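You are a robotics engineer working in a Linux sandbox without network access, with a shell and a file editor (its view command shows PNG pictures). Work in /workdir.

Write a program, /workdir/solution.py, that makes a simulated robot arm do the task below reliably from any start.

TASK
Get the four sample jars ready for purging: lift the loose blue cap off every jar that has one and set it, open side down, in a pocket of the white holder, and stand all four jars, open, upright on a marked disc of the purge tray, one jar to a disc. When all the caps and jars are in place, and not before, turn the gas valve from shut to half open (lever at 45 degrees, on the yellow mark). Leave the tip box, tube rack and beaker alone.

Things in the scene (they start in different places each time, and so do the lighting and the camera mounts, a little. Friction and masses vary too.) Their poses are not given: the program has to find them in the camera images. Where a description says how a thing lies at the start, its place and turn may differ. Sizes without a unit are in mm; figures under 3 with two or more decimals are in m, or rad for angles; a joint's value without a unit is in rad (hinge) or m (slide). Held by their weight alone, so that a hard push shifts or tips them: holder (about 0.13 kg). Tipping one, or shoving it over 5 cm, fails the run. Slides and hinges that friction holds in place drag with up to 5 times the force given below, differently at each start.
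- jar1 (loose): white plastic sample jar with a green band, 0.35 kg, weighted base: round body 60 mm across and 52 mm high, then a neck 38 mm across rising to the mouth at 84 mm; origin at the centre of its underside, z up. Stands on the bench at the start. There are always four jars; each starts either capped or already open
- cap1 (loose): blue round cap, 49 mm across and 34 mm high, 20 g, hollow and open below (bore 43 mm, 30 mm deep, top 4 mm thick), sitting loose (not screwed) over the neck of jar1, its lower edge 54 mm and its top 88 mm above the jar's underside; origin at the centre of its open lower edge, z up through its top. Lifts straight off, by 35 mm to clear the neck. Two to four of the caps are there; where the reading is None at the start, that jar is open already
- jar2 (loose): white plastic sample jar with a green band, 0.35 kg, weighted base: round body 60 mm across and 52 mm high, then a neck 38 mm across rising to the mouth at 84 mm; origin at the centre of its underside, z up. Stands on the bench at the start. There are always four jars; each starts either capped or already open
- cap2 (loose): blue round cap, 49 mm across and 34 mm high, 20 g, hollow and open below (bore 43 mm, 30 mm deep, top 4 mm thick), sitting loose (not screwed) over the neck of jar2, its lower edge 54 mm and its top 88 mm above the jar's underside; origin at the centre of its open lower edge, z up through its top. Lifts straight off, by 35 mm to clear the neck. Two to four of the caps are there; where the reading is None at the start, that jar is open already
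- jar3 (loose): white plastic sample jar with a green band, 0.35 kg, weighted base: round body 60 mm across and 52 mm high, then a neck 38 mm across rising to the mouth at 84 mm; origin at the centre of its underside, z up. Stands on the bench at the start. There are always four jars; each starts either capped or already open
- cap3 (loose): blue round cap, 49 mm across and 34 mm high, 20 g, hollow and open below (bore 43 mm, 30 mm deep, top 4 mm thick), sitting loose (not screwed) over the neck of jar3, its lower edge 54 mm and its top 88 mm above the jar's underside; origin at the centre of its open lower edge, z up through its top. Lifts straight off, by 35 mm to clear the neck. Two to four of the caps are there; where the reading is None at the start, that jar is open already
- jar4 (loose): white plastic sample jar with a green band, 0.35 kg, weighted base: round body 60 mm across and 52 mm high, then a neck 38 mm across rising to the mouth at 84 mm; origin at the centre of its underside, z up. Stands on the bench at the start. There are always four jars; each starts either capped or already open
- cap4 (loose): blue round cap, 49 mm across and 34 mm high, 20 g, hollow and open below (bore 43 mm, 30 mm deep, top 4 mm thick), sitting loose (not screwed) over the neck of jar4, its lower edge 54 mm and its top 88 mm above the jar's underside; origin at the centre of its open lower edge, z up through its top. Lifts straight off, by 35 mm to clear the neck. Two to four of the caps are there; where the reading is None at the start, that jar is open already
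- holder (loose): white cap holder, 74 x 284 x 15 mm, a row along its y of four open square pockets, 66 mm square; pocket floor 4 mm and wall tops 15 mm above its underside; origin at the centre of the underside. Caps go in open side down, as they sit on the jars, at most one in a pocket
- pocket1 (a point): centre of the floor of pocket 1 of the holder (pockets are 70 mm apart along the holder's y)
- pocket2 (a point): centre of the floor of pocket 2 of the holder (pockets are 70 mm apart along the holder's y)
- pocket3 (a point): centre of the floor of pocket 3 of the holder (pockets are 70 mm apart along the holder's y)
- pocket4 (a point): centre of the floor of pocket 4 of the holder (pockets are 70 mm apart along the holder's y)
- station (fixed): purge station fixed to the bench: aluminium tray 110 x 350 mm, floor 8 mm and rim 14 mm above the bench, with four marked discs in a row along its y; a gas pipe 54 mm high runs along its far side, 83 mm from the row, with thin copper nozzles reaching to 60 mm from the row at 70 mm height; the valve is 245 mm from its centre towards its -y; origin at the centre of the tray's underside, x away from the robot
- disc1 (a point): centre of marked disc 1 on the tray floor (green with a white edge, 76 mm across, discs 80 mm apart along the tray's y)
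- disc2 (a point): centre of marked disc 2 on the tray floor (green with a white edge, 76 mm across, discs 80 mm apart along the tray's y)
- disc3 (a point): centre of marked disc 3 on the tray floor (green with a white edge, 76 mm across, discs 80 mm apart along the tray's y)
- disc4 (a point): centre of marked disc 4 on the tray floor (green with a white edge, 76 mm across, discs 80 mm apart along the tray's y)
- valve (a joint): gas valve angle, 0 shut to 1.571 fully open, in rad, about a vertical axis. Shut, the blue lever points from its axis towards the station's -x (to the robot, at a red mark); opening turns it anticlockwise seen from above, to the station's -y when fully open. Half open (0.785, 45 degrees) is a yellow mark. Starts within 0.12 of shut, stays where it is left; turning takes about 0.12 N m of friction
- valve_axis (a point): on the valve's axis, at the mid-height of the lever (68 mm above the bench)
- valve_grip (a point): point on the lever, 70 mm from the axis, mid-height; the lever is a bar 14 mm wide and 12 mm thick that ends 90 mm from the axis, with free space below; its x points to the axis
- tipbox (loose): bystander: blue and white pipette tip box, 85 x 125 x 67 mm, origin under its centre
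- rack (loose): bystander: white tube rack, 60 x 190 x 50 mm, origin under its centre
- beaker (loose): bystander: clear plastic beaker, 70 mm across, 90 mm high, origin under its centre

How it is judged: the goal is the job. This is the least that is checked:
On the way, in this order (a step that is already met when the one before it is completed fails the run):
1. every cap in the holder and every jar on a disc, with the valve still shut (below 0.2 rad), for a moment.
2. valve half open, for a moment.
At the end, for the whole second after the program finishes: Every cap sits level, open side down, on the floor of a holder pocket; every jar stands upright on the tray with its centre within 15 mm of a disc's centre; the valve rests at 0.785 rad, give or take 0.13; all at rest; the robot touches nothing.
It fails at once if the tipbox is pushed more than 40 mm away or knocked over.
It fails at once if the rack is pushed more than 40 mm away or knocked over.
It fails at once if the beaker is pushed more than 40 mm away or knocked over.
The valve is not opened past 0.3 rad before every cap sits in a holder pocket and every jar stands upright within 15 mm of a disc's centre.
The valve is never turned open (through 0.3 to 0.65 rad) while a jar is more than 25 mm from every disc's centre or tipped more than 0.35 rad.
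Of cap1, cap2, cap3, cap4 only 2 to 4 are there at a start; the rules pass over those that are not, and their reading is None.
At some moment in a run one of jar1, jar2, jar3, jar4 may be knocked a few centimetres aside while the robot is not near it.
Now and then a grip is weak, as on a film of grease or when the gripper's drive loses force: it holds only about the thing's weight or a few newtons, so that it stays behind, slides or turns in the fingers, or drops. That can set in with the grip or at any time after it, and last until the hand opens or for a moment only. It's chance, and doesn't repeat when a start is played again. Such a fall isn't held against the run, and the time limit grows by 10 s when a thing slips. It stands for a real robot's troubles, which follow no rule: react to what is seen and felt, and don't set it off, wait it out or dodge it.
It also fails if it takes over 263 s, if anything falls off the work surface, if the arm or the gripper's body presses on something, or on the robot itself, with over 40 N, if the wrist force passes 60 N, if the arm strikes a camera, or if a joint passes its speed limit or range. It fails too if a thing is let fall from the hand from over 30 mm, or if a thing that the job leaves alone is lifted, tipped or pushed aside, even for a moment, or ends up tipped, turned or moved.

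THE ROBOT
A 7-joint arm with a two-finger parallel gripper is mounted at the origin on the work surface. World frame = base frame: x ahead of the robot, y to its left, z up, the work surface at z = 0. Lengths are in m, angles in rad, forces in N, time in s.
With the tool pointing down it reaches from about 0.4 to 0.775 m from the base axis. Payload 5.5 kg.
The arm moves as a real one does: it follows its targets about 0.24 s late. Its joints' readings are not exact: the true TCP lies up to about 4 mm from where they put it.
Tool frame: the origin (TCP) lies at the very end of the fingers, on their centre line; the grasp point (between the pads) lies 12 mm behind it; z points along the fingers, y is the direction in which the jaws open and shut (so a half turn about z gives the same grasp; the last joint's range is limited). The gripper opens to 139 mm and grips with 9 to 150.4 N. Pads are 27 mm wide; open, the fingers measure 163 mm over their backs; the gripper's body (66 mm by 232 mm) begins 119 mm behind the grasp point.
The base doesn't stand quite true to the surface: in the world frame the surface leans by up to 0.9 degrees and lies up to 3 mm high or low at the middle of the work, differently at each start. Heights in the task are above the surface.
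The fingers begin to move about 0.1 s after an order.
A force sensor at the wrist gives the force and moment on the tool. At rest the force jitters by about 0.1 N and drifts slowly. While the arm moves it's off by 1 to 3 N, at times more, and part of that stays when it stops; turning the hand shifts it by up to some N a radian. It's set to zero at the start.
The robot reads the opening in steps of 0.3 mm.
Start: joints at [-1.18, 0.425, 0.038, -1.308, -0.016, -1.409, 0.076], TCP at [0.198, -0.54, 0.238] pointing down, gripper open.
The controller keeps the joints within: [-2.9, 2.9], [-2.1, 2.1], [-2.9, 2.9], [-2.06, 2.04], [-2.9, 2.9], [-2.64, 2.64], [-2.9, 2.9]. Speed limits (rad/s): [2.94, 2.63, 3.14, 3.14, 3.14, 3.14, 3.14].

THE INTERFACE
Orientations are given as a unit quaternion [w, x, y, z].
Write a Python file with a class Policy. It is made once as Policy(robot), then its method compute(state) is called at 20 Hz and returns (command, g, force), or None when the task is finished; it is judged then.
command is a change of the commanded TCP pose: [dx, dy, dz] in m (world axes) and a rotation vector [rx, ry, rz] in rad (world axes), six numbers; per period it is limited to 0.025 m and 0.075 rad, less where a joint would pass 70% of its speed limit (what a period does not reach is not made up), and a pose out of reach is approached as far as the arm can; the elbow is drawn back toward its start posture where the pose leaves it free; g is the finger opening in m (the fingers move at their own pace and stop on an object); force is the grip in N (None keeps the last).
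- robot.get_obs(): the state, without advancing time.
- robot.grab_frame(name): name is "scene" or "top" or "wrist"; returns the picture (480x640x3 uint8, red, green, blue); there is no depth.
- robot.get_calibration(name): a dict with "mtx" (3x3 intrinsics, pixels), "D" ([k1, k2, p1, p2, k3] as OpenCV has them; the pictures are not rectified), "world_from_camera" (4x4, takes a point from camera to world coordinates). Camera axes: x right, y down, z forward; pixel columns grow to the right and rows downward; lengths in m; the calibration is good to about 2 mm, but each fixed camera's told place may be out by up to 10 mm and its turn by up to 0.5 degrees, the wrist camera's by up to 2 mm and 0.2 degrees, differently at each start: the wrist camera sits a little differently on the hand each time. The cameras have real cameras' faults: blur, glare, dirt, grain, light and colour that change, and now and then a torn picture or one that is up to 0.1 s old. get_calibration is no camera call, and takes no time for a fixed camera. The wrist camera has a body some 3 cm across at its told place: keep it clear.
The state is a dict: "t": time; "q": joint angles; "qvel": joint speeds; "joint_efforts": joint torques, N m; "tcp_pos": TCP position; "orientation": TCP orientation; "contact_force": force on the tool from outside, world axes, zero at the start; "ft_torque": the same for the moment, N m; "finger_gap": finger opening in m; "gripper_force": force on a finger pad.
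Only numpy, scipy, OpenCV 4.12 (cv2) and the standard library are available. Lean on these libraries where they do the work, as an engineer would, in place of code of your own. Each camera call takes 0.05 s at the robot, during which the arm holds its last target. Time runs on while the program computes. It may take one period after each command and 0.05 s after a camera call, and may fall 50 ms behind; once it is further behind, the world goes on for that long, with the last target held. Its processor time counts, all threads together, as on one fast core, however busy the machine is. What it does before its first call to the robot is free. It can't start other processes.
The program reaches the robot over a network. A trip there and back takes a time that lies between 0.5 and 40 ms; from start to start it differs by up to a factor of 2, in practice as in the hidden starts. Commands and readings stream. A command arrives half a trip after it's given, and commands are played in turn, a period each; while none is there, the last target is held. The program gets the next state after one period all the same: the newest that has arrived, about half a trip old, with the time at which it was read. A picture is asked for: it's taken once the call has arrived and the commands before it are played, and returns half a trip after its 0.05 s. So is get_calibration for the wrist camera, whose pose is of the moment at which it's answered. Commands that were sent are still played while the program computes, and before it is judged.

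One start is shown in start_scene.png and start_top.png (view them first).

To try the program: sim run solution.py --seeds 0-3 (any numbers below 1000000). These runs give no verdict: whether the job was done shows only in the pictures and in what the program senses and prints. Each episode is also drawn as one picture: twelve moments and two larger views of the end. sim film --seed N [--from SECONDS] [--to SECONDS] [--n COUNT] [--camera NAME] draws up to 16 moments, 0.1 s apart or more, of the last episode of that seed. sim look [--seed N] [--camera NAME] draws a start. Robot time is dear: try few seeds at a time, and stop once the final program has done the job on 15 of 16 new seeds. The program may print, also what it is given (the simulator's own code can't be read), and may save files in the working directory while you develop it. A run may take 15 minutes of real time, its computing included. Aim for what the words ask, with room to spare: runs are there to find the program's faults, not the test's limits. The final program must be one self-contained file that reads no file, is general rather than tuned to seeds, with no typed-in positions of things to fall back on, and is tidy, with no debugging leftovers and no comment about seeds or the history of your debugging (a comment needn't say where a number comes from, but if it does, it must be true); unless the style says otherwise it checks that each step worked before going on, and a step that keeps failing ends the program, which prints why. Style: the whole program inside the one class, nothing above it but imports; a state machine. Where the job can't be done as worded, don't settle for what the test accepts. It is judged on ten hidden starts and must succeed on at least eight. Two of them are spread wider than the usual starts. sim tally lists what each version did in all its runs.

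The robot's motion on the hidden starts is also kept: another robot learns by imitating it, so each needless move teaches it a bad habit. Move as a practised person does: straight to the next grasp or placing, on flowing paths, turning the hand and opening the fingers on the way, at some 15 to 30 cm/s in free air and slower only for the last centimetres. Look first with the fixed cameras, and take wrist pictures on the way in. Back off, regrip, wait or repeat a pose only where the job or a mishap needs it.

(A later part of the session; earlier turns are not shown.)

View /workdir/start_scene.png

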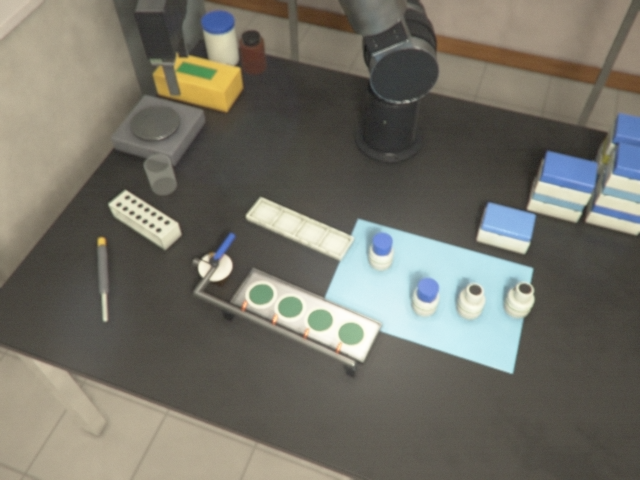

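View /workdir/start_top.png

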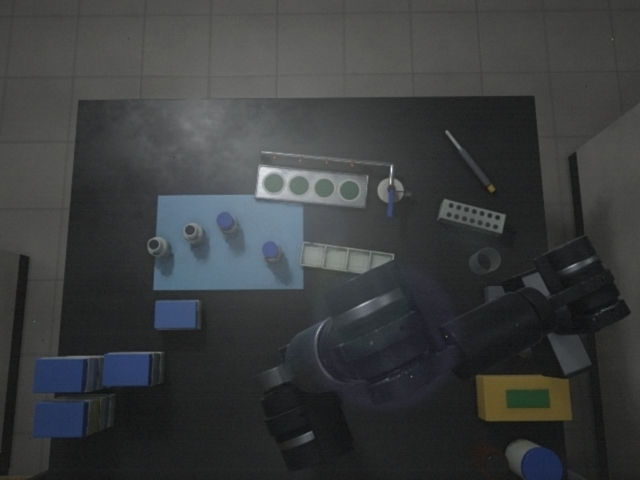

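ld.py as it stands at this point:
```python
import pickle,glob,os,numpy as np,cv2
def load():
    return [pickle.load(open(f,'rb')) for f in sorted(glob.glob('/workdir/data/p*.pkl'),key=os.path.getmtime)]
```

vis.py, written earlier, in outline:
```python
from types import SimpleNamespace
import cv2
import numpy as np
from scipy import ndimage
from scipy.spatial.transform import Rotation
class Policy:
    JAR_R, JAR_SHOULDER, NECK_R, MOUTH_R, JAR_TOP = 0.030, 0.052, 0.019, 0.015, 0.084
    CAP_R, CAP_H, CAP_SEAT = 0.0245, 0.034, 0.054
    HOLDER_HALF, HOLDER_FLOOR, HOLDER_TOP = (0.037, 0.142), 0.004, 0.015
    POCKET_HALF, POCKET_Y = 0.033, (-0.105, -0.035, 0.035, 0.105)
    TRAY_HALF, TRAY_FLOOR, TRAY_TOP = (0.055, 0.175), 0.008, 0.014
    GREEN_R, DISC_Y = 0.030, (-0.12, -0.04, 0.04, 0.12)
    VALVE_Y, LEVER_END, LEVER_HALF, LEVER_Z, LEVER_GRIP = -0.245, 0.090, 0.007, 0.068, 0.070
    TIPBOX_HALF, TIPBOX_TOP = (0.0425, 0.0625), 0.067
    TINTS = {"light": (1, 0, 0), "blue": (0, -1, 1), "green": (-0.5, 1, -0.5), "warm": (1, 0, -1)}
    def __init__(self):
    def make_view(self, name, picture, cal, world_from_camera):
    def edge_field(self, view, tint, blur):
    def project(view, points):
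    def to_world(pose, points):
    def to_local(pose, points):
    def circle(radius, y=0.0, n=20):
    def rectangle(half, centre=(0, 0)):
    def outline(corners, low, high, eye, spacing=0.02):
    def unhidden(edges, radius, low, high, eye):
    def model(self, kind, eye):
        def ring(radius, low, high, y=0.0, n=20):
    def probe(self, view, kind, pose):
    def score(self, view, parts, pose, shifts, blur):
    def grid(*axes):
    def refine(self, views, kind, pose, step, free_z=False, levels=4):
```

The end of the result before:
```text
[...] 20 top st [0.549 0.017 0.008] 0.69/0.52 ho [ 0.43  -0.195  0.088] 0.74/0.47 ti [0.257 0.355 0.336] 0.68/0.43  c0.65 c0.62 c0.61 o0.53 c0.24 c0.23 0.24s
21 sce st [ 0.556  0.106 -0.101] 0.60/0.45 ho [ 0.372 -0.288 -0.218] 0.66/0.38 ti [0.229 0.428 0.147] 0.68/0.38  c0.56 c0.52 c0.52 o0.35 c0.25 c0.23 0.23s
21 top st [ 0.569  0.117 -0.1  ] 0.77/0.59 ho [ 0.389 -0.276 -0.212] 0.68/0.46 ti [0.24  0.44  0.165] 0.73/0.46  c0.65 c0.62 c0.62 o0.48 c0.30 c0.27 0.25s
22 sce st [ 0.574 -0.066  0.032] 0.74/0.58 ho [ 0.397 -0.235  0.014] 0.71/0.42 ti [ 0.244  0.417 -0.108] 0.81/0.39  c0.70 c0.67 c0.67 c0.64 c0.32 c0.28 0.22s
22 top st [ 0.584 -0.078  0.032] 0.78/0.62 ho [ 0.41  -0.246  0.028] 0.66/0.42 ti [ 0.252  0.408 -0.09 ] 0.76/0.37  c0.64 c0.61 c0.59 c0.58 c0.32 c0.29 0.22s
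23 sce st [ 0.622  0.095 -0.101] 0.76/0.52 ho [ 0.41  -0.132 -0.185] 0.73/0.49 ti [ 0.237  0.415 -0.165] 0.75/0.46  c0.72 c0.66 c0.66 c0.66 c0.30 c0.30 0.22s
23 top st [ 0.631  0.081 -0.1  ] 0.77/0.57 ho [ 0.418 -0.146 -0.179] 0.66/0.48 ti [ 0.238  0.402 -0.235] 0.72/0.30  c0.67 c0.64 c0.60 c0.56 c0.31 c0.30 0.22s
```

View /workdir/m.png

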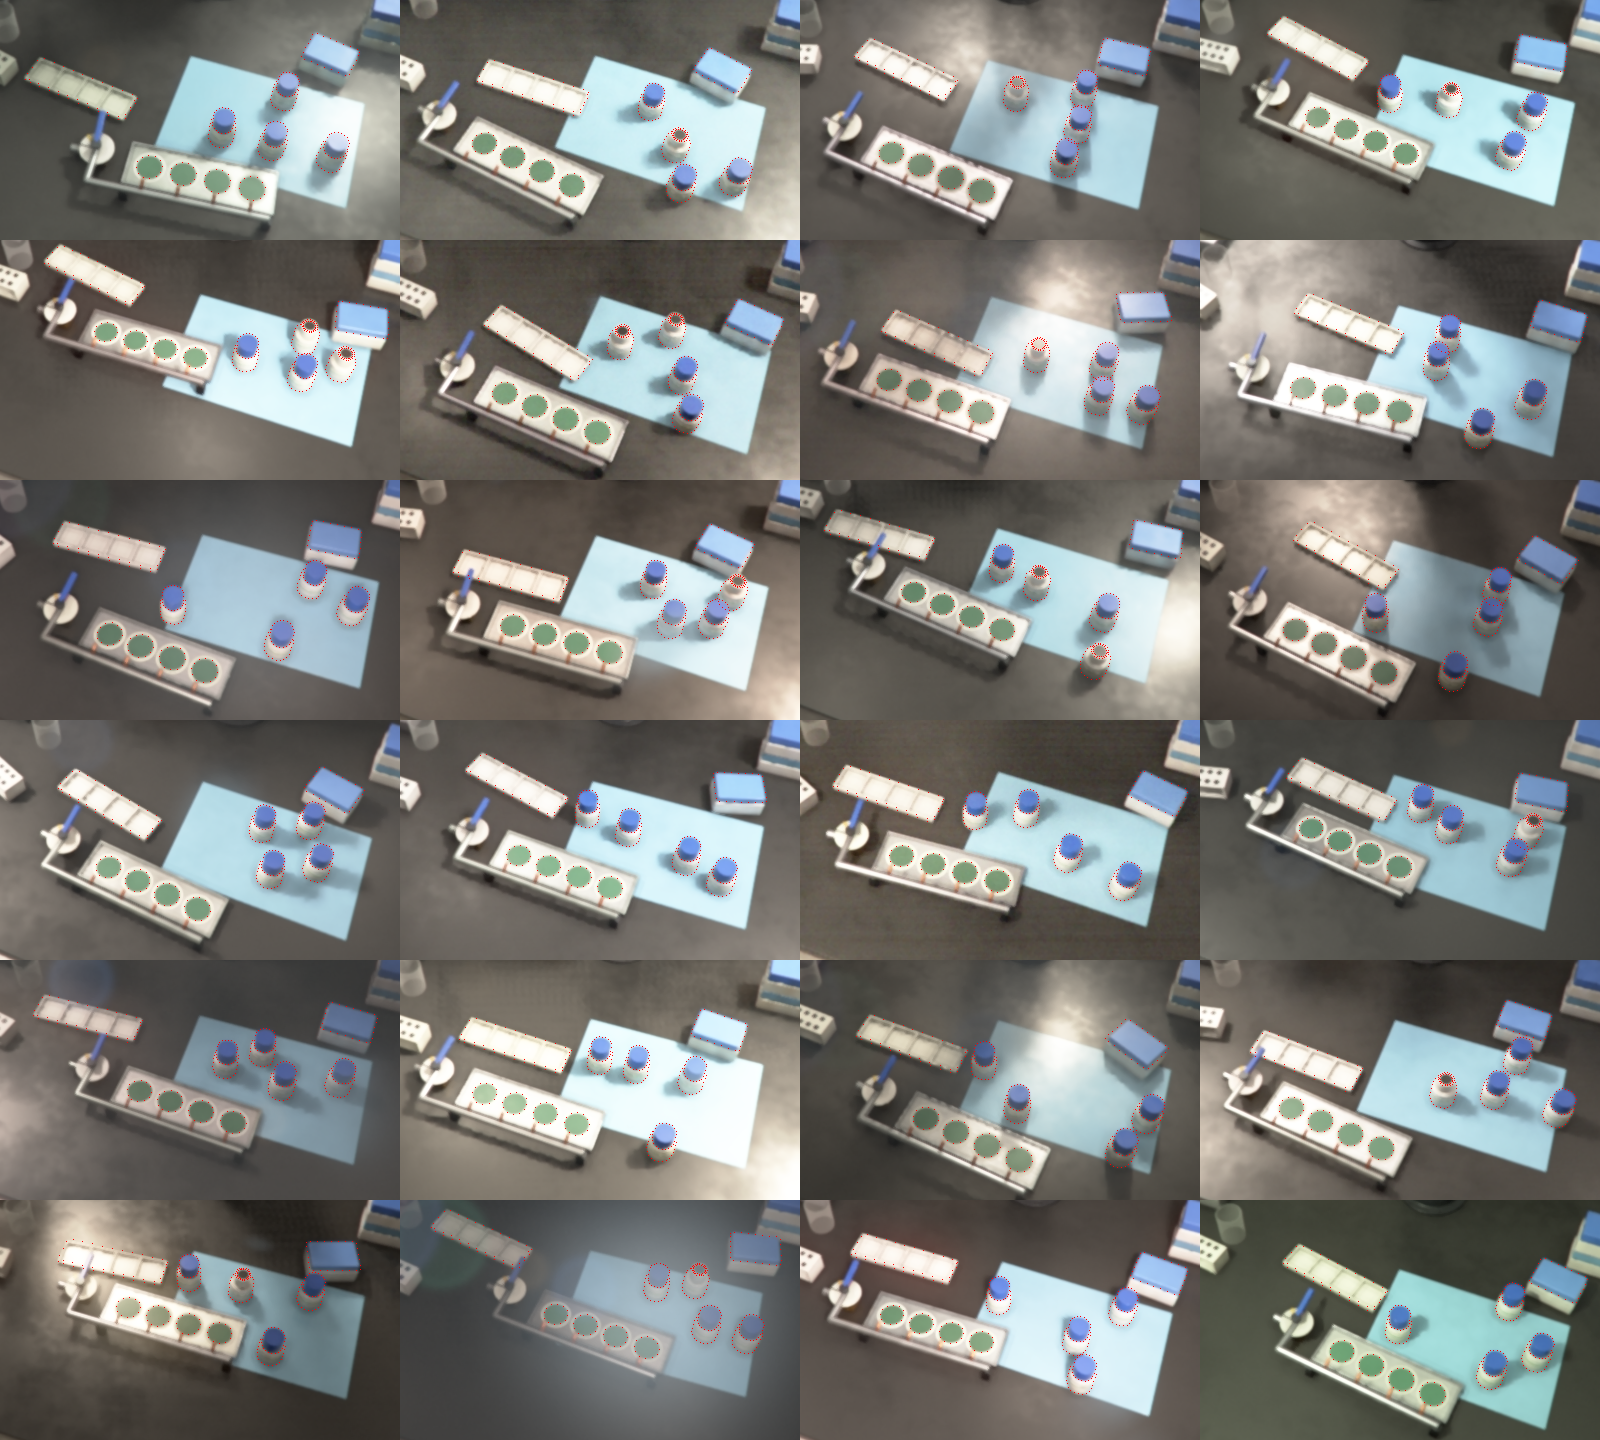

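```bash
cd /workdir; cat > t2.py <<'E'
from ld import *
from vis import Policy
from scipy.spatial.transform import Rotation as R, Slerp
import time
np.set_printoptions(precision=1,suppress=True,linewidth=200)
cv2.setNumThreads(1)
M=[pickle.load(open(f,'rb')) for f in sorted(glob.glob('data/m_*.pkl'),key=os.path.getmtime)]
def TT(s):
    T=np.eye(4);T[:3,:3]=R.from_quat(s['orientation'],scalar_first=True).as_matrix();T[:3,3]=s['tcp_pos'];return T
for L,F in M:
    P=Policy();f=F[0]
    v=P.make_view('scene',f['im'],f['c'],f['c']['world_from_camera']);O=[]
    for kind in('station','holder'):
        O.append((kind,max(P.scan(v,kind,np.array([.5,0,0]),(.3,.6),np.arange(-.72,.73,.12),.01,3),key=lambda a:a[1])[0]))
    for kind in('capped','open'):
        O+=[(kind,p) for p,sc in P.scan(v,kind,np.array([.5,.3,0]),(.15,.25),[0],.006,4) if sc>.36]
    cw=F[2]['c'];HE=np.linalg.inv(TT(F[2]['o']))@cw['world_from_camera']
    S={s['t']:s for s,_ in L};S.update({f['o']['t']:f['o'] for f in F});ts=sorted(S)
    sl=Slerp(ts,R.from_quat([S[t]['orientation'] for t in ts],scalar_first=True));ps=np.array([S[t]['tcp_pos'] for t in ts])
    def pose(t):
        T=np.eye(4);T[:3,:3]=sl(t).as_matrix();T[:3,3]=[np.interp(t,ts,ps[:,i]) for i in range(3)];return T
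    for kind,p0 in O[:5]:
      print(kind,p0*1000)
      for f in F[3:]:
        if f['n']!='wrist':continue
        s=''
        for tau in(0,.025,.05):
          t=f['o']['t']-tau;t0=time.process_time()
          v=P.make_view('wrist',f['im'],cw,pose(t)@HE)
          seen=P.probe(v,kind,p0)[1]
          if seen<.6:break
          p,sc=max(P.scan(v,kind,p0,(.03,.03),[p0[3]],.004,1),key=lambda a:a[1])
          s+=f'{(p-p0)[[0,1,3]]*1000} {sc:.2f} '
          if tau==.025: pz,scz=P.refine([v],kind,p,.002,True); dt=time.process_time()-t0
        else: print(f"  t{t:.1f} v{np.linalg.norm(pose(t+.02)[:3,3]-pose(t)[:3,3])/.02:.2f} seen{seen:.2f}",s,'z',(pz-p0)[:3]*1000,f'{scz:.2f} {dt*1000:.0f}ms')
E
OMP_NUM_THREADS=1 python3 t2.py | cut -c1-150 | head -190
```

```text
station [ 674.5  -31.8    0.  -115.6]
  t5.0 v0.23 seen0.69 [20.6 16.  18.1] 0.74 [19.9  7.6  7. ] 0.74 [19.1 -0.9 -4. ] 0.74  z [19.6  7.9  0.7] 0.75 9ms
  t5.3 v0.24 seen0.88 [21.1 16.2 19.8] 0.75 [20.2  7.4  8.8] 0.74 [19.  -1.5 -1.9] 0.71  z [19.1  8.5  2.9] 0.76 10ms
  t5.5 v0.24 seen0.85 [23.6 15.7 23.7] 0.71 [21.6  6.9 12.8] 0.71 [19.6 -1.7  3.2] 0.69  z [19.6  9.   4.7] 0.74 10ms
  t5.8 v0.22 seen0.62 [25.2 13.6 23.7] 0.48 [22.4  5.6 11.1] 0.50 [20.3 -2.2  3.2] 0.49  z [24.1  4.5 -3.4] 0.51 10ms
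  t10.0 v0.00 seen0.65 [20.4 -3.6  0. ] 0.70 [20.1 -3.6 -2.1] 0.70 [20.1 -3.6 -2.1] 0.70  z [17.9 -2.8  5.7] 0.78 11ms
holder [ 461.5 -105.     0.    -4.4]
  t1.7 v0.27 seen0.74 [21.7 20.7 25.8] 0.36 [22.6 11.9 12.8] 0.38 [23.9  4.1 -5.3] 0.38  z [22.9 12.8 -0.5] 0.38 8ms
  t2.1 v0.26 seen1.00 [23.4 15.4 25.8] 0.34 [23.   8.2 16. ] 0.37 [22.7  0.9 -2.1] 0.37  z [23.   8.2 -0.7] 0.37 8ms
  t2.4 v0.20 seen1.00 [20.2  9.  25.8] 0.38 [23.4  4.  14.5] 0.41 [22.  -1.3  2.1] 0.41  z [22.8  4.   4.1] 0.42 8ms
  t2.8 v0.12 seen1.00 [23.9  3.4 16.7] 0.42 [22.6  0.7  8.9] 0.42 [21.7 -2.2  2.1] 0.41  z [22.   1.8  8.1] 0.47 8ms
  t3.5 v0.00 seen1.00 [21.5 -2.6 -2.1] 0.43 [21.2 -2.6 -2.1] 0.43 [21.2 -2.9 -2.1] 0.43  z [20.6 -0.9  8.1] 0.52 8ms
  t3.8 v0.00 seen1.00 [21.2 -2.4 -2.1] 0.42 [21.2 -2.7  0. ] 0.42 [21.5 -2.7 -2.1] 0.42  z [20.6 -1.   8.1] 0.51 7ms
  t4.0 v0.05 seen1.00 [21.2  0.2  3.2] 0.45 [21.2 -1.1  2.1] 0.44 [21.2 -2.6 -2.1] 0.44  z [20.6  0.6  8.1] 0.53 8ms
  t4.3 v0.11 seen1.00 [21.7  3.   8.9] 0.43 [21.5 -0.1  3.2] 0.42 [21.2 -2.9 -2.1] 0.42  z [20.9  2.   8.1] 0.52 8ms
  t4.5 v0.17 seen1.00 [ 23.8 -27.3  25.8] 0.36 [ 22.9 -32.5  16. ] 0.36 [22.   2.2  8.9] 0.42  z [ 22.1 -28.4   8.1] 0.45 9ms
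  t4.8 v0.20 seen1.00 [23.6  7.2 22. ] 0.43 [22.6  1.7 11.1] 0.42 [21.7 -3.6  0. ] 0.40  z [22.6 -2.6 -6.9] 0.52 9ms
  t5.0 v0.23 seen0.89 [ 26.3 -30.7  22. ] 0.37 [23.8 -3.5 10.7] 0.40 [22.  -9.1  0. ] 0.40  z [23.5 -3.8 -6.9] 0.50 8ms
  t12.5 v0.00 seen0.72 [26.5 -8.9 -6.8] 0.38 [26.5 -8.9 -6.8] 0.38 [26.5 -8.9 -6.8] 0.38  z [23.7 -9.5  4.1] 0.42 9ms
capped [415.4 200.3   0.    0. ]
  t4.5 v0.17 seen0.77 [ 8.  15.8  0. ] 0.44 [10. 12.  0.] 0.43 [11.8  8.4  0. ] 0.47  z [ 8.3 17.1 -8.1] 0.52 10ms
  t4.8 v0.20 seen1.00 [11.1 11.4  0. ] 0.26 [13.   6.7  0. ] 0.26 [15.3  2.4  0. ] 0.26  z [11.3 10.8 -8.1] 0.28 10ms
  t5.0 v0.23 seen1.00 [11.6 10.2  0. ] 0.28 [12.8  5.4  0. ] 0.28 [14.4  0.4  0. ] 0.28  z [12.2  6.8 -4.1] 0.29 10ms
  t5.3 v0.24 seen1.00 [12.1  8.4  0. ] 0.26 [13.5  3.4  0. ] 0.26 [14.6 -1.7  0. ] 0.26  z [13.2  3.7 -1.9] 0.26 11ms
  t5.5 v0.24 seen1.00 [15.6  6.7  0. ] 0.37 [15.6  1.6  0. ] 0.38 [15.9 -3.8  0. ] 0.38  z [14.5  1.6 -4.1] 0.40 10ms
  t5.8 v0.22 seen1.00 [16.3 10.7  0. ] 0.37 [17.   7.3  0. ] 0.37 [16.5  2.2  0. ] 0.38  z [14.6  6.5 -8.1] 0.45 10ms
  t8.5 v0.23 seen0.87 [ 18.2 -21.4   0. ] 0.44 [ 17.4 -14.4   0. ] 0.45 [15.9 -8.1  0. ] 0.46  z [ 16.  -15.   -4.1] 0.48 11ms
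  t8.7 v0.23 seen1.00 [ 17.3 -18.7   0. ] 0.47 [ 16.6 -11.9   0. ] 0.47 [16.2 -5.8  0. ] 0.47  z [ 13.7 -13.1  -8.1] 0.56 11ms
  t9.0 v0.20 seen1.00 [ 15.4 -16.9   0. ] 0.42 [ 15.6 -11.    0. ] 0.42 [15.6 -5.   0. ] 0.42  z [ 12.7 -10.7  -8.1] 0.47 11ms
  t9.2 v0.13 seen0.90 [ 14.  -12.6   0. ] 0.31 [14.7 -8.6  0. ] 0.31 [14.7 -4.9  0. ] 0.31  z [13.6 -8.  -4.1] 0.35 11ms
capped [606.2 326.3   0.    0. ]
  t6.0 v0.19 seen0.77 [19.8  9.7  0. ] 0.50 [26.   5.5  0. ] 0.52 [21.  -1.7  0. ] 0.50  z [26.   5.5  0.7] 0.52 11ms
  t6.3 v0.14 seen1.00 [21.1  5.3  0. ] 0.44 [21.3  0.7  0. ] 0.44 [21.8 -4.1  0. ] 0.43  z [20.2  0.7  4.1] 0.46 11ms
  t6.5 v0.09 seen1.00 [22.   1.4  0. ] 0.34 [22.  -1.6  0. ] 0.34 [22.3 -4.2  0. ] 0.34  z [22.  -1.6  0. ] 0.34 11ms
  t7.2 v0.00 seen1.00 [21.5 -6.5  0. ] 0.44 [21.5 -6.5  0. ] 0.44 [21.8 -6.4  0. ] 0.44  z [20.4 -5.9  4.1] 0.49 11ms
  t7.5 v0.01 seen1.00 [21.5 -6.6  0. ] 0.44 [21.5 -6.6  0. ] 0.44 [21.8 -6.6  0. ] 0.44  z [20.1 -6.   4.1] 0.49 10ms
  t7.7 v0.07 seen1.00 [21.5 -8.4  0. ] 0.47 [21.8 -7.3  0. ] 0.46 [21.8 -6.4  0. ] 0.46  z [19.2 -6.2  6.7] 0.52 11ms
  t8.0 v0.15 seen1.00 [ 22.4 -11.4   0. ] 0.48 [22.3 -8.6  0. ] 0.46 [22.  -6.3  0. ] 0.46  z [19.7 -8.   6.7] 0.51 10ms
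  t8.2 v0.21 seen1.00 [ 22.  -12.7   0. ] 0.49 [22.  -9.1  0. ] 0.48 [22.3 -5.4  0. ] 0.48  z [20.  -9.1  5.7] 0.51 11ms
capped [544.8 440.6   0.    0. ]
  t6.3 v0.14 seen0.65 [18.   5.6  0. ] 0.49 [18.9  1.6  0. ] 0.49 [19.6 -2.5  0. ] 0.50  z [18.9  1.9 -0.7] 0.50 10ms
  t6.5 v0.09 seen0.87 [20.3  5.6  0. ] 0.46 [21.3  3.2  0. ] 0.46 [21.6  0.8  0. ] 0.46  z [21.3  2.6  1.9] 0.48 12ms
  t7.2 v0.00 seen1.00 [22.3 -2.5  0. ] 0.44 [22.3 -2.4  0. ] 0.44 [22.3 -2.4  0. ] 0.44  z [22.3 -2.4  0. ] 0.44 11ms
  t7.5 v0.01 seen1.00 [22.  -2.7  0. ] 0.44 [22.  -2.4  0. ] 0.44 [22.  -2.4  0. ] 0.44  z [22.  -2.7  0.7] 0.44 10ms
  t7.7 v0.07 seen1.00 [21.4 -4.4  0. ] 0.45 [22.  -3.2  0. ] 0.45 [22.5 -1.7  0. ] 0.44  z [21.2 -4.3  8.1] 0.48 11ms
  t8.0 v0.15 seen0.73 [ 19.1 -11.3   0. ] 0.53 [19.4 -8.   0. ] 0.52 [20.  -5.3  0. ] 0.49  z [19.4 -8.  -0.5] 0.48 11ms
station [ 676.7   -2.5    0.  -101.2]
  t5.3 v0.24 seen0.79 [15.3 22.3 25.8] 0.74 [13.7 13.6 25.8] 0.76 [13.1  4.6 16.7] 0.75  z [12.3 15.   4.1] 0.79 9ms
  t5.5 v0.24 seen0.83 [17.7 24.4 25.8] 0.72 [15.9 15.6 25.8] 0.74 [14.2  6.9 14.9] 0.74  z [13.3 19.   7.4] 0.78 9ms
  t5.8 v0.22 seen0.71 [18.3 19.1 25.8] 0.75 [16.3 11.4 16. ] 0.75 [14.   3.3  4.9] 0.74  z [13.7 14.5  6.7] 0.81 9ms
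  t9.0 v0.19 seen0.60 [16.4 -4.2 25.8] 0.75 [15.1 -1.  17.7] 0.76 [13.7  2.   8.9] 0.76  z [14.8 -0.7  1.2] 0.76 10ms
  t9.2 v0.13 seen0.67 [14.9 -2.6 22. ] 0.77 [14.3 -0.4 14.9] 0.77 [13.3  1.7  7.5] 0.77  z [12.9  0.2  3.4] 0.78 9ms
  t10.0 v0.00 seen0.75 [13.3  2.   9.6] 0.74 [13.3  2.   9.6] 0.74 [13.4  2.   9.6] 0.74  z [11.6  2.8  4. ] 0.79 9ms
holder [ 410.5 -192.5    0.  -190.4]
  t1.7 v0.27 seen0.93 [20.2 26.9 25.8] 0.58 [19.8 19.6 19.8] 0.59 [19.4 11.8  0. ] 0.58  z [19.2 15.2  8.1] 0.76 8ms
  t2.1 v0.26 seen1.00 [22.8 21.6 25.8] 0.54 [21.  15.2 25.8] 0.58 [19.2  8.7  8.9] 0.58  z [21.3 14.4  7.4] 0.72 8ms
  t2.4 v0.20 seen1.00 [23.4 16.9 25.8] 0.57 [22.5 20.9 16.7] 0.53 [18.4  7.8  1. ] 0.57  z [23.9 22.9  8.1] 0.67 8ms
  t2.8 v0.12 seen1.00 [22.9 14.5 21.6] 0.76 [21.3 12.  14.5] 0.76 [19.6  9.6  7.9] 0.75  z [21.9 12.   2.7] 0.79 8ms
  t3.5 v0.00 seen1.00 [18.5  6.5  5.3] 0.54 [18.3  6.3  3.2] 0.54 [18.3  6.3  3.2] 0.54  z [20.3  8.6  8.1] 0.77 8ms
  t3.8 v0.00 seen1.00 [18.2  6.4  4.9] 0.54 [18.2  6.5  3.2] 0.54 [18.2  6.2  3.2] 0.54  z [20.2  8.5  8.1] 0.76 9ms
  t4.0 v0.05 seen0.96 [19.1 11.6  8.9] 0.55 [18.9 10.1  7. ] 0.54 [18.8  8.4  5.3] 0.53  z [20.3 10.1  8.1] 0.77 9ms
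  t4.3 v0.11 seen0.89 [22.2 25.5 18.1] 0.54 [21.8 22.9 12.8] 0.54 [19.2  9.1  7.9] 0.60  z [22.9 23.7  6.2] 0.58 8ms
  t4.5 v0.17 seen0.81 [22.3 17.  25.8] 0.55 [22.2 21.6 18.1] 0.51 [19.9  8.8 10.7] 0.51  z [23.9 24.4  7.4] 0.62 9ms
  t4.8 v0.20 seen0.67 [24.7 19.9 25.8] 0.52 [23.1 14.7 25.8] 0.60 [21.4  9.8 21.6] 0.62  z [22.8 14.1 -2.9] 0.63 9ms
capped [455.  288.2   0.    0. ]
  t5.0 v0.23 seen0.70 [ 7.6 19.7  0. ] 0.47 [10.7 14.2  0. ] 0.46 [13.3  9.1  0. ] 0.46  z [11.3 11.   5.9] 0.47 12ms
  t5.3 v0.24 seen1.00 [ 9.7 14.9  0. ] 0.64 [12.1  9.8  0. ] 0.65 [14.5  4.1  0. ] 0.67  z [10.7 14.2 -8.1] 0.71 10ms
  t5.5 v0.24 seen1.00 [11.3 16.4  0. ] 0.65 [12.9 10.8  0. ] 0.66 [14.2  5.5  0. ] 0.67  z [11.8 13.5 -6.9] 0.71 10ms
  t5.8 v0.22 seen1.00 [13.7 12.9  0. ] 0.64 [14.7  7.5  0. ] 0.65 [15.4  2.5  0. ] 0.65  z [14.1  8.5 -4.1] 0.68 11ms
  t6.0 v0.19 seen1.00 [15.2 10.7  0. ] 0.58 [15.3  6.3  0. ] 0.59 [15.6  1.8  0. ] 0.59  z [13.6  6.5 -8.1] 0.64 11ms
  t6.3 v0.14 seen1.00 [16.  12.2  0. ] 0.62 [16.1  8.9  0. ] 0.62 [15.8  5.3  0. ] 0.62  z [14.4  8.3 -8.1] 0.69 10ms
  t6.5 v0.09 seen1.00 [16.5  7.8  0. ] 0.66 [16.2  5.8  0. ] 0.66 [16.   3.6  0. ] 0.66  z [15.6  4.8 -4.1] 0.68 10ms
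  t7.2 v0.00 seen0.80 [16.1  0.1  0. ] 0.67 [16.1  0.1  0. ] 0.67 [16.1  0.1  0. ] 0.67  z [15.5 -0.9 -4.1] 0.70 11ms
  t7.5 v0.00 seen0.80 [15.9 -0.1  0. ] 0.68 [15.8 -0.2  0. ] 0.68 [15.8  0.1  0. ] 0.68  z [15.2 -0.8 -4.1] 0.71 10ms
  t7.7 v0.07 seen0.87 [14.  -9.5  0. ] 0.41 [16.  -1.5  0. ] 0.48 [13.3 -6.7  0. ] 0.41  z [15.4 -3.5 -8.1] 0.53 11ms
  t8.0 v0.15 seen1.00 [16.8 -7.5  0. ] 0.61 [16.3 -3.5  0. ] 0.61 [15.3  0.2  0. ] 0.61  z [15.7 -4.1 -4.1] 0.63 11ms
  t8.2 v0.21 seen1.00 [ 16.5 -10.    0. ] 0.59 [16.  -4.7  0. ] 0.60 [15.3  0.6  0. ] 0.61  z [14.3 -5.3 -8.1] 0.68 11ms
  t8.5 v0.23 seen1.00 [ 15.2 -12.1   0. ] 0.55 [15.1 -5.7  0. ] 0.56 [15.4  0.4  0. ] 0.56  z [13.4 -4.6 -8.1] 0.62 11ms
  t8.8 v0.23 seen1.00 [ 13.8 -12.    0. ] 0.65 [14.2 -5.7  0. ] 0.65 [15.   0.4  0. ] 0.65  z [13.3 -4.5 -4.1] 0.70 11ms
capped [557.5 279.4   0.    0. ]
  t5.0 v0.23 seen0.82 [ 7.4 18.   0. ] 0.63 [10.  11.6  0. ] 0.64 [12.7  5.5  0. ] 0.65  z [10.  17.1 -8.1] 0.68 11ms
  t5.3 v0.24 seen0.79 [ 7.7 18.4  0. ] 0.64 [10.2 11.6  0. ] 0.64 [12.6  5.1  0. ] 0.65  z [10.6 15.4 -8.1] 0.69 11ms
  t5.5 v0.24 seen1.00 [ 9.5 20.4  0. ] 0.62 [11.2 13.3  0. ] 0.62 [12.7  6.4  0. ] 0.63  z [11.5 15.7 -8.1] 0.67 11ms
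  t5.8 v0.22 seen1.00 [11.8 15.1  0. ] 0.64 [12.4  8.9  0. ] 0.64 [13.   2.7  0. ] 0.65  z [13.   9.5 -4.1] 0.67 12ms
  t6.0 v0.19 seen1.00 [13.5 12.4  0. ] 0.66 [13.7  7.   0. ] 0.66 [14.   1.5  0. ] 0.68  z [14.8  7.  -7.4] 0.71 13ms
  t6.3 v0.14 seen1.00 [14.4  9.1  0. ] 0.46 [14.2  4.9  0. ] 0.47 [14.3  0.9  0. ] 0.47  z [16.6  4.3 -8.1] 0.56 12ms
  t6.5 v0.09 seen1.00 [18.5  1.2  0. ] 0.42 [18.1 -1.2  0. ] 0.43 [18.1 -4.1  0. ] 0.43  z [16.4  1.3 -8.1] 0.49 12ms
  t7.2 v0.00 seen1.00 [14.   0.3  0. ] 0.66 [14.   0.3  0. ] 0.66 [14.3 -0.   0. ] 0.66  z [14.9 -1.2 -4.1] 0.71 13ms
  t7.5 v0.00 seen1.00 [14.3 -0.   0. ] 0.66 [14.3 -0.   0. ] 0.66 [14.3  0.3  0. ] 0.66  z [14.9 -0.9 -4.1] 0.72 13ms
  t7.7 v0.07 seen1.00 [14.6 -2.   0. ] 0.64 [14.4 -0.8  0. ] 0.65 [14.2  0.3  0. ] 0.66  z [15.  -2.2 -4.1] 0.71 12ms
  t8.0 v0.15 seen1.00 [15.4 -5.7  0. ] 0.62 [14.6 -2.7  0. ] 0.62 [14.   0.3  0. ] 0.62  z [15.6 -3.8 -4.1] 0.67 12ms
  t8.2 v0.21 seen1.00 [15.2 -8.4  0. ] 0.64 [14.6 -4.1  0. ] 0.64 [14.3 -0.2  0. ] 0.64  z [16.  -5.2 -8.1] 0.71 11ms
  t8.5 v0.23 seen1.00 [ 13.6 -10.    0. ] 0.63 [13.6 -5.1  0. ] 0.64 [13.5 -0.1  0. ] 0.64  z [14.4 -4.6 -6.7] 0.68 11ms
  t8.8 v0.23 seen0.80 [12.2 -9.4  0. ] 0.67 [12.6 -4.3  0. ] 0.67 [13.3  0.9  0. ] 0.67  z [12.9 -3.7 -4.1] 0.68 11ms
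capped [342.6 279.    0.    0. ]
  t5.0 v0.23 seen0.70 [ 5.8 18.9  0. ] 0.58 [ 8.1 15.   0. ] 0.58 [10.2 11.   0. ] 0.59  z [ 4.3 19.3 -8.1] 0.60 11ms
  t5.3 v0.24 seen1.00 [10.6 11.4  0. ] 0.68 [12.6  7.4  0. ] 0.69 [14.4  3.2  0. ] 0.70  z [10.6  9.4 -4. ] 0.71 12ms
  t5.5 v0.24 seen1.00 [12. 12.  0.] 0.68 [13.1  7.9  0. ] 0.69 [14.   3.6  0. ] 0.69  z [11.1  9.3 -4.1] 0.71 12ms
  t5.8 v0.22 seen0.80 [13.8 14.5  0. ] 0.63 [14.  10.5  0. ] 0.63 [14.2  6.4  0. ] 0.64  z [10.3 11.6 -7.4] 0.68 11ms
  t8.2 v0.21 seen0.68 [ 16.1 -13.1   0. ] 0.70 [15.3 -6.5  0. ] 0.70 [14.6 -0.   0. ] 0.70  z [13.6 -6.5 -3.5] 0.71 12ms
  t8.5 v0.23 seen1.00 [ 15.4 -14.7   0. ] 0.68 [15.2 -6.9  0. ] 0.68 [15.   0.4  0. ] 0.68  z [12.7 -6.7 -4.5] 0.71 11ms
  t8.8 v0.23 seen0.90 [ 13.6 -15.    0. ] 0.69 [14.  -7.3  0. ] 0.69 [14.5  0.1  0. ] 0.69  z [13.1 -7.  -1.9] 0.70 12ms
station [ 622.3   94.8    0.  -101.2]
  t2.8 v0.12 seen0.73 [ 6.2  8.7 25.8] 0.79 [ 6.7  4.9 23.7] 0.80 [ 7.2  1.  16. ] 0.79  z [5.6 2.8 4.1] 0.83 9ms
  t3.5 v0.00 seen0.81 [ 7.3 -1.1 12.8] 0.75 [ 7.3 -1.4 10.7] 0.75 [ 7.3 -1.3 12.8] 0.75  z [ 6.2 -4.2  5.7] 0.84 9ms
  t3.8 v0.00 seen0.83 [ 7.1 -1.4 12.8] 0.75 [ 7.4 -1.3 10.7] 0.75 [ 7.4 -1.6 10.7] 0.75  z [ 5.9 -4.3  5.9] 0.84 9ms
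  t4.0 v0.05 seen0.83 [ 6.   2.  17.7] 0.77 [ 6.6  0.4 14.9] 0.76 [ 7.4 -1.4 10.7] 0.76  z [ 5.5 -1.9  5.2] 0.84 9ms
  t4.3 v0.11 seen0.85 [ 5.1  5.8 21.6] 0.76 [ 6.3  2.2 16. ] 0.75 [ 7.1 -1.3 10.7] 0.74  z [5.2 0.2 5. ] 0.83 9ms
  t4.5 v0.17 seen0.83 [ 4.4 11.4 25.8] 0.74 [ 5.5  6.  25.8] 0.75 [ 6.7  0.7 18.1] 0.73  z [4.6 4.9 4.1] 0.82 9ms
  t4.8 v0.20 seen0.79 [ 5.2 11.2 25.8] 0.71 [ 6.3  4.6 21.6] 0.72 [ 7.1 -1.8 14.5] 0.70  z [5.2 4.  4.1] 0.78 9ms
  t5.0 v0.23 seen0.79 [ 6.7 12.4 25.8] 0.60 [ 7.   5.3 23.7] 0.62 [ 7.6 -2.3 12.8] 0.62  z [6.2 4.7 4.1] 0.67 9ms
  t5.3 v0.24 seen0.88 [ 6.9 12.2 25.8] 0.55 [ 7.4  4.4 23.7] 0.56 [ 7.6 -3.4 11.1] 0.55  z [5.7 4.7 7.4] 0.64 9ms
  t5.5 v0.24 seen0.92 [ 9.3 10.7 25.8] 0.47 [ 8.7  2.9 25.8] 0.49 [ 7.9 -4.4 16. ] 0.47  z [7.  4.  8.1] 0.64 9ms
  t5.8 v0.22 seen1.00 [10.7  8.9 25.8] 0.45 [10.   1.3 23.7] 0.44 [ 8.5 -5.7 10.7] 0.43  z [7.7 3.1 8.1] 0.63 9ms
  t6.0 v0.19 seen0.94 [11.6  3.3 25.8] 0.44 [10.  -3.2 22. ] 0.44 [ 8.7 -9.3 12.8] 0.42  z [8.  1.2 8.1] 0.62 10ms
  t6.3 v0.14 seen0.75 [13.6  6.3 25.8] 0.39 [12.   1.4 25.8] 0.42 [10.9 -4.1 25.8] 0.44  z [13.5 -2.7 -5.2] 0.47 9ms
  t8.5 v0.23 seen0.65 [ 13.2 -15.6  25.8] 0.41 [ 12.1 -11.6  25.8] 0.42 [10.  -7.3 14.5] 0.42  z [ 10.7 -10.7   4.1] 0.45 10ms
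  t8.7 v0.23 seen0.75 [ 12.1 -15.9  25.8] 0.44 [ 10.6 -11.6  17.7] 0.44 [ 9.  -7.4  4.9] 0.44  z [  9.5 -11.3   5. ] 0.48 9ms
  t9.0 v0.20 seen0.85 [ 10.  -14.   25.8] 0.44 [ 10.  -10.3  22. ] 0.44 [ 9.3 -6.5  8.8] 0.43  z [  9.4 -10.3   3.4] 0.46 10ms
  t9.2 v0.13 seen0.83 [  9.7 -11.6  23.7] 0.48 [ 9.5 -9.1 18.1] 0.49 [ 9.3 -6.2 12.8] 0.48  z [ 8.6 -9.4  4.1] 0.52 11ms
  t10.0 v0.00 seen0.79 [ 9.1 -5.1  4.9] 0.47 [ 9.1 -5.1  7. ] 0.47 [ 9.1 -5.1  4.9] 0.47  z [ 7.4 -6.2  8.1] 0.58 11ms
holder [ 410.  -132.3    0.  -185.1]
  t1.7 v0.27 seen0.78 [ 6.7 12.9 23.7] 0.46 [ 8.7  6.  25.8] 0.51 [ 9.  -1.2  7.9] 0.51  z [7.3 3.7 8.1] 0.57 9ms
  t2.1 v0.26 seen1.00 [ 8.4 12.5 25.8] 0.40 [ 4.9  0.8 23.7] 0.42 [ 7.1 -5.7 11.1] 0.44  z [7.7 0.5 8.1] 0.64 10ms
  t2.4 v0.20 seen1.00 [ 8.6  8.3 25.8] 0.41 [ 5.1 -4.  16.7] 0.44 [ 7.6 -0.8 11.1] 0.43  z [ 8.1 -1.9  8.1] 0.61 9ms
  t2.8 v0.12 seen1.00 [ 7.5  3.9 19.8] 0.40 [ 4.8 -7.5 17.7] 0.38 [ 4.9 -0.6  4.9] 0.39  z [ 8.5 -2.3  8.1] 0.54 8ms
  t3.5 v0.00 seen1.00 [ 3.8 -9.7 14.9] 0.39 [ 3.5 -9.7 12.8] 0.39 [ 4.6 -2.3  3.2] 0.37  z [ 6.6 -6.1  8.1] 0.53 8ms
  t3.8 v0.00 seen1.00 [ 4.6 -2.   2.1] 0.36 [ 4.7 -2.3  1.7] 0.36 [ 4.7 -2.3  1.7] 0.36  z [ 6.7 -6.2  8.1] 0.52 9ms
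  t4.0 v0.05 seen1.00 [ 7.  -0.7 21.6] 0.35 [ 4.7 -0.7 -2.1] 0.34 [  3.5 -10.5  16.7] 0.35  z [ 6.7 -4.7  8.1] 0.54 8ms
  t4.3 v0.11 seen0.93 [ 4.1 -2.  17.7] 0.33 [ 7.4 -5.3 19.8] 0.35 [ 6.9 -8.  12.8] 0.35  z [ 7.4 -1.   8.1] 0.50 8ms
  t4.5 v0.17 seen0.85 [ 7.6 -1.5 25.8] 0.42 [ 6.4 -6.5 25.8] 0.43 [  4.6 -10.9  21.6] 0.43  z [ 8.4 -1.5  8.1] 0.59 8ms
  t4.8 v0.20 seen0.74 [10.   4.6 25.8] 0.50 [ 7.9  0.4 25.8] 0.51 [ 6.5 -4.2 22. ] 0.53  z [ 9.3 -0.4  8.1] 0.66 8ms
  t12.5 v0.00 seen0.61 [14.9 -4.4 14.5] 0.56 [14.9 -4.4 14.9] 0.56 [14.9 -4.4 14.9] 0.56  z [15.5 -4.4 -1.2] 0.55 9ms
capped [452.9 414.6   0.    0. ]
  t5.5 v0.24 seen0.60 [-5.5  8.4  0. ] 0.68 [-2.7  3.4  0. ] 0.69 [ 0.2 -2.   0. ] 0.70  z [-3.7  5.4 -4.1] 0.71 11ms
  t5.8 v0.22 seen1.00 [-3.4  6.   0. ] 0.72 [-1.3  1.4  0. ] 0.73 [ 0.7 -3.6  0. ] 0.74  z [-2.3  3.4 -4.1] 0.77 12ms
  t6.0 v0.19 seen1.00 [-1.1  3.8  0. ] 0.72 [ 0.1 -0.2  0. ] 0.73 [ 1.  -4.4  0. ] 0.73  z [-0.7  1.2 -4.1] 0.76 9ms
  t6.3 v0.14 seen1.00 [-0.  1.  0.] 0.73 [ 0.6 -2.2  0. ] 0.73 [ 1.3 -5.3  0. ] 0.74  z [ 0.  -1.1 -4.1] 0.77 9ms
  t6.5 v0.09 seen1.00 [ 0.6 -1.6  0. ] 0.76 [ 1.1 -3.6  0. ] 0.76 [ 1.3 -5.6  0. ] 0.76  z [ 0.8 -3.3 -1.9] 0.77 9ms
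  t7.2 v0.00 seen1.00 [ 1.3 -6.7  0. ] 0.73 [ 1.6 -6.6  0. ] 0.73 [ 1.6 -6.6  0. ] 0.73  z [ 1.  -6.3 -1.9] 0.74 9ms
  t7.5 v0.00 seen1.00 [ 1.4 -6.9  0. ] 0.73 [ 1.3 -6.7  0. ] 0.73 [ 1.3 -6.6  0. ] 0.73  z [ 1.  -6.7 -1.9] 0.74 10ms
  t7.7 v0.07 seen1.00 [  0.8 -10.9   0. ] 0.75 [ 1.  -9.1  0. ] 0.75 [ 1.4 -7.1  0. ] 0.75  z [ 1.3 -9.1  0.7] 0.75 10ms
  t8.0 v0.15 seen1.00 [  1.6 -18.4   0. ] 0.63 [  1.8 -14.4   0. ] 0.63 [  2.  -10.7   0. ] 0.63  z [  1.8 -14.4   0. ] 0.63 9ms
  t8.2 v0.21 seen1.00 [ -0.1 -20.1   0. ] 0.72 [  0.4 -14.2   0. ] 0.73 [ 1.3 -8.7  0. ] 0.73  z [  0.1 -13.6  -1.9] 0.75 10ms
capped [539.6 325.7   0.    0. ]
  t5.3 v0.24 seen0.74 [-2.4 11.2  0. ] 0.72 [0.4 4.8 0. ] 0.73 [ 3.1 -1.3  0. ] 0.73  z [ 0.1  8.9 -6.7] 0.76 9ms
  t5.5 v0.24 seen0.83 [-0.4 10.4  0. ] 0.70 [1.5 4.4 0. ] 0.71 [ 3.3 -2.3  0. ] 0.71  z [ 1.8  7.5 -6.7] 0.75 9ms
  t5.8 v0.22 seen1.00 [1.3 8.4 0. ] 0.71 [2.7 2.2 0. ] 0.71 [ 3.9 -3.6  0. ] 0.72  z [ 2.9  4.6 -6.9] 0.74 9ms
  t6.0 v0.19 seen1.00 [3.4 5.5 0. ] 0.72 [3.9 0.7 0. ] 0.72 [ 4.1 -4.4  0. ] 0.74  z [ 3.9  1.2 -5.7] 0.76 10ms
  t6.3 v0.14 seen1.00 [4.1 2.  0. ] 0.76 [ 4.4 -2.   0. ] 0.76 [ 4.4 -6.   0. ] 0.77  z [ 4.4 -2.  -5.2] 0.79 10ms
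  t6.5 v0.09 seen1.00 [ 4.7 -1.6  0. ] 0.75 [ 4.4 -4.1  0. ] 0.76 [ 4.4 -6.4  0. ] 0.76  z [ 5.  -4.7 -5.9] 0.80 12ms
  t7.2 v0.00 seen1.00 [ 4.4 -7.5  0. ] 0.66 [ 4.4 -7.8  0. ] 0.66 [ 4.4 -7.7  0. ] 0.66  z [ 5.  -8.9 -6.2] 0.75 10ms
  t7.5 v0.00 seen1.00 [ 4.4 -8.   0. ] 0.64 [ 4.4 -8.   0. ] 0.64 [ 4.4 -7.7  0. ] 0.64  z [ 4.9 -9.1 -7.4] 0.74 11ms
  t7.7 v0.07 seen1.00 [  4.9 -11.2   0. ] 0.70 [ 4.8 -9.7  0. ] 0.70 [ 4.6 -8.4  0. ] 0.71  z [  5.4 -10.8  -7.4] 0.76 11ms
  t8.0 v0.15 seen1.00 [  5.7 -17.6   0. ] 0.75 [  5.3 -14.2   0. ] 0.76 [  4.8 -10.9   0. ] 0.76  z [  5.9 -14.8  -5.9] 0.80 10ms
  t8.2 v0.21 seen1.00 [  4.6 -17.7   0. ] 0.75 [  4.7 -13.    0. ] 0.76 [ 4.4 -8.4  0. ] 0.76  z [  5.  -13.   -5.2] 0.79 10ms
  t8.5 v0.23 seen1.00 [  3.3 -17.8   0. ] 0.65 [  3.7 -12.5   0. ] 0.66 [ 4.4 -7.2  0. ] 0.67  z [  4.  -11.4  -4.1] 0.70 11ms
capped [505.7  82.4   0.    0. ]
  t2.4 v0.20 seen0.67 [ 2.2 11.2  0. ] 0.65 [3.3 5.5 0. ] 0.65 [4.6 0.  0. ] 0.65  z [ 3.7  8.5 -4.1] 0.67 11ms
  t2.8 v0.12 seen1.00 [3.2 3.9 0. ] 0.67 [3.3 1.1 0. ] 0.68 [ 3.9 -1.5  0. ] 0.68  z [ 3.7  6.  -6.9] 0.73 10ms
  t3.5 v0.00 seen1.00 [ 3.9 -3.2  0. ] 0.66 [ 3.9 -3.2  0. ] 0.66 [ 3.9 -3.1  0. ] 0.66  z [ 3.5  0.1 -5.7] 0.69 13ms
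  t3.8 v0.00 seen1.00 [ 3.9 -2.9  0. ] 0.66 [ 3.9 -3.2  0. ] 0.66 [ 3.9 -3.1  0. ] 0.66  z [ 3.6  1.1 -6.9] 0.70 11ms
  t4.0 v0.05 seen1.00 [ 2.6 -0.6  0. ] 0.65 [ 3.1 -2.   0. ] 0.65 [ 3.6 -3.4  0. ] 0.65  z [ 3.1  1.6 -6.2] 0.69 11ms
  t4.3 v0.11 seen1.00 [2.  2.2 0. ] 0.64 [ 2.7 -0.4  0. ] 0.64 [ 3.6 -3.4  0. ] 0.65  z [ 2.7  3.6 -8.1] 0.69 11ms
  t4.5 v0.17 seen1.00 [1. 7. 0.] 0.63 [2.3 2.5 0. ] 0.64 [ 3.1 -2.   0. ] 0.64  z [ 2.   5.4 -6.7] 0.68 11ms
  t4.8 v0.20 seen1.00 [2.  6.5 0. ] 0.61 [2.9 1.1 0. ] 0.61 [ 3.6 -4.   0. ] 0.62  z [ 2.9  1.5 -1.9] 0.62 10ms
  t5.0 v0.23 seen1.00 [2.9 7.9 0. ] 0.63 [3.1 1.7 0. ] 0.65 [ 3.3 -4.2  0. ] 0.64  z [ 3.1  2.3 -5.2] 0.68 10ms
  t5.3 v0.24 seen1.00 [4.4 6.5 0. ] 0.73 [4.4 0.1 0. ] 0.75 [ 4.1 -6.4  0. ] 0.75  z [ 4.4 -0.2 -3.7] 0.75 9ms
  t5.5 v0.24 seen1.00 [6.7 4.3 0. ] 0.67 [ 5.7 -2.   0. ] 0.68 [ 4.6 -8.4  0. ] 0.68  z [ 5.4 -3.1 -4.1] 0.71 9ms
  t5.8 v0.22 seen1.00 [7.9 2.  0. ] 0.42 [ 6.5 -4.2  0. ] 0.42 [  4.9 -10.4   0. ] 0.42  z [ 6.5 -5.1 -1.9] 0.42 11ms
  t8.7 v0.23 seen0.60 [  8.6 -22.    0. ] 0.62 [  6.7 -16.4   0. ] 0.62 [  5.1 -11.    0. ] 0.63  z [  6.7 -17.8  -4.1] 0.63 10ms
  t9.0 v0.20 seen1.00 [  7.6 -27.4   0. ] 0.51 [  6.9 -22.    0. ] 0.51 [  6.  -17.1   0. ] 0.52  z [  6.9 -24.3  -8.1] 0.57 10ms
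  t9.2 v0.13 seen1.00 [  6.3 -15.6   0. ] 0.66 [  5.7 -12.    0. ] 0.66 [ 5.3 -8.7  0. ] 0.66  z [  4.9 -13.1  -8.1] 0.74 11ms
  t10.0 v0.00 seen1.00 [ 5.4 -7.6  0. ] 0.73 [ 5.4 -7.6  0. ] 0.73 [ 5.4 -7.6  0. ] 0.73  z [ 5.4 -7.6 -1. ] 0.74 10ms
```

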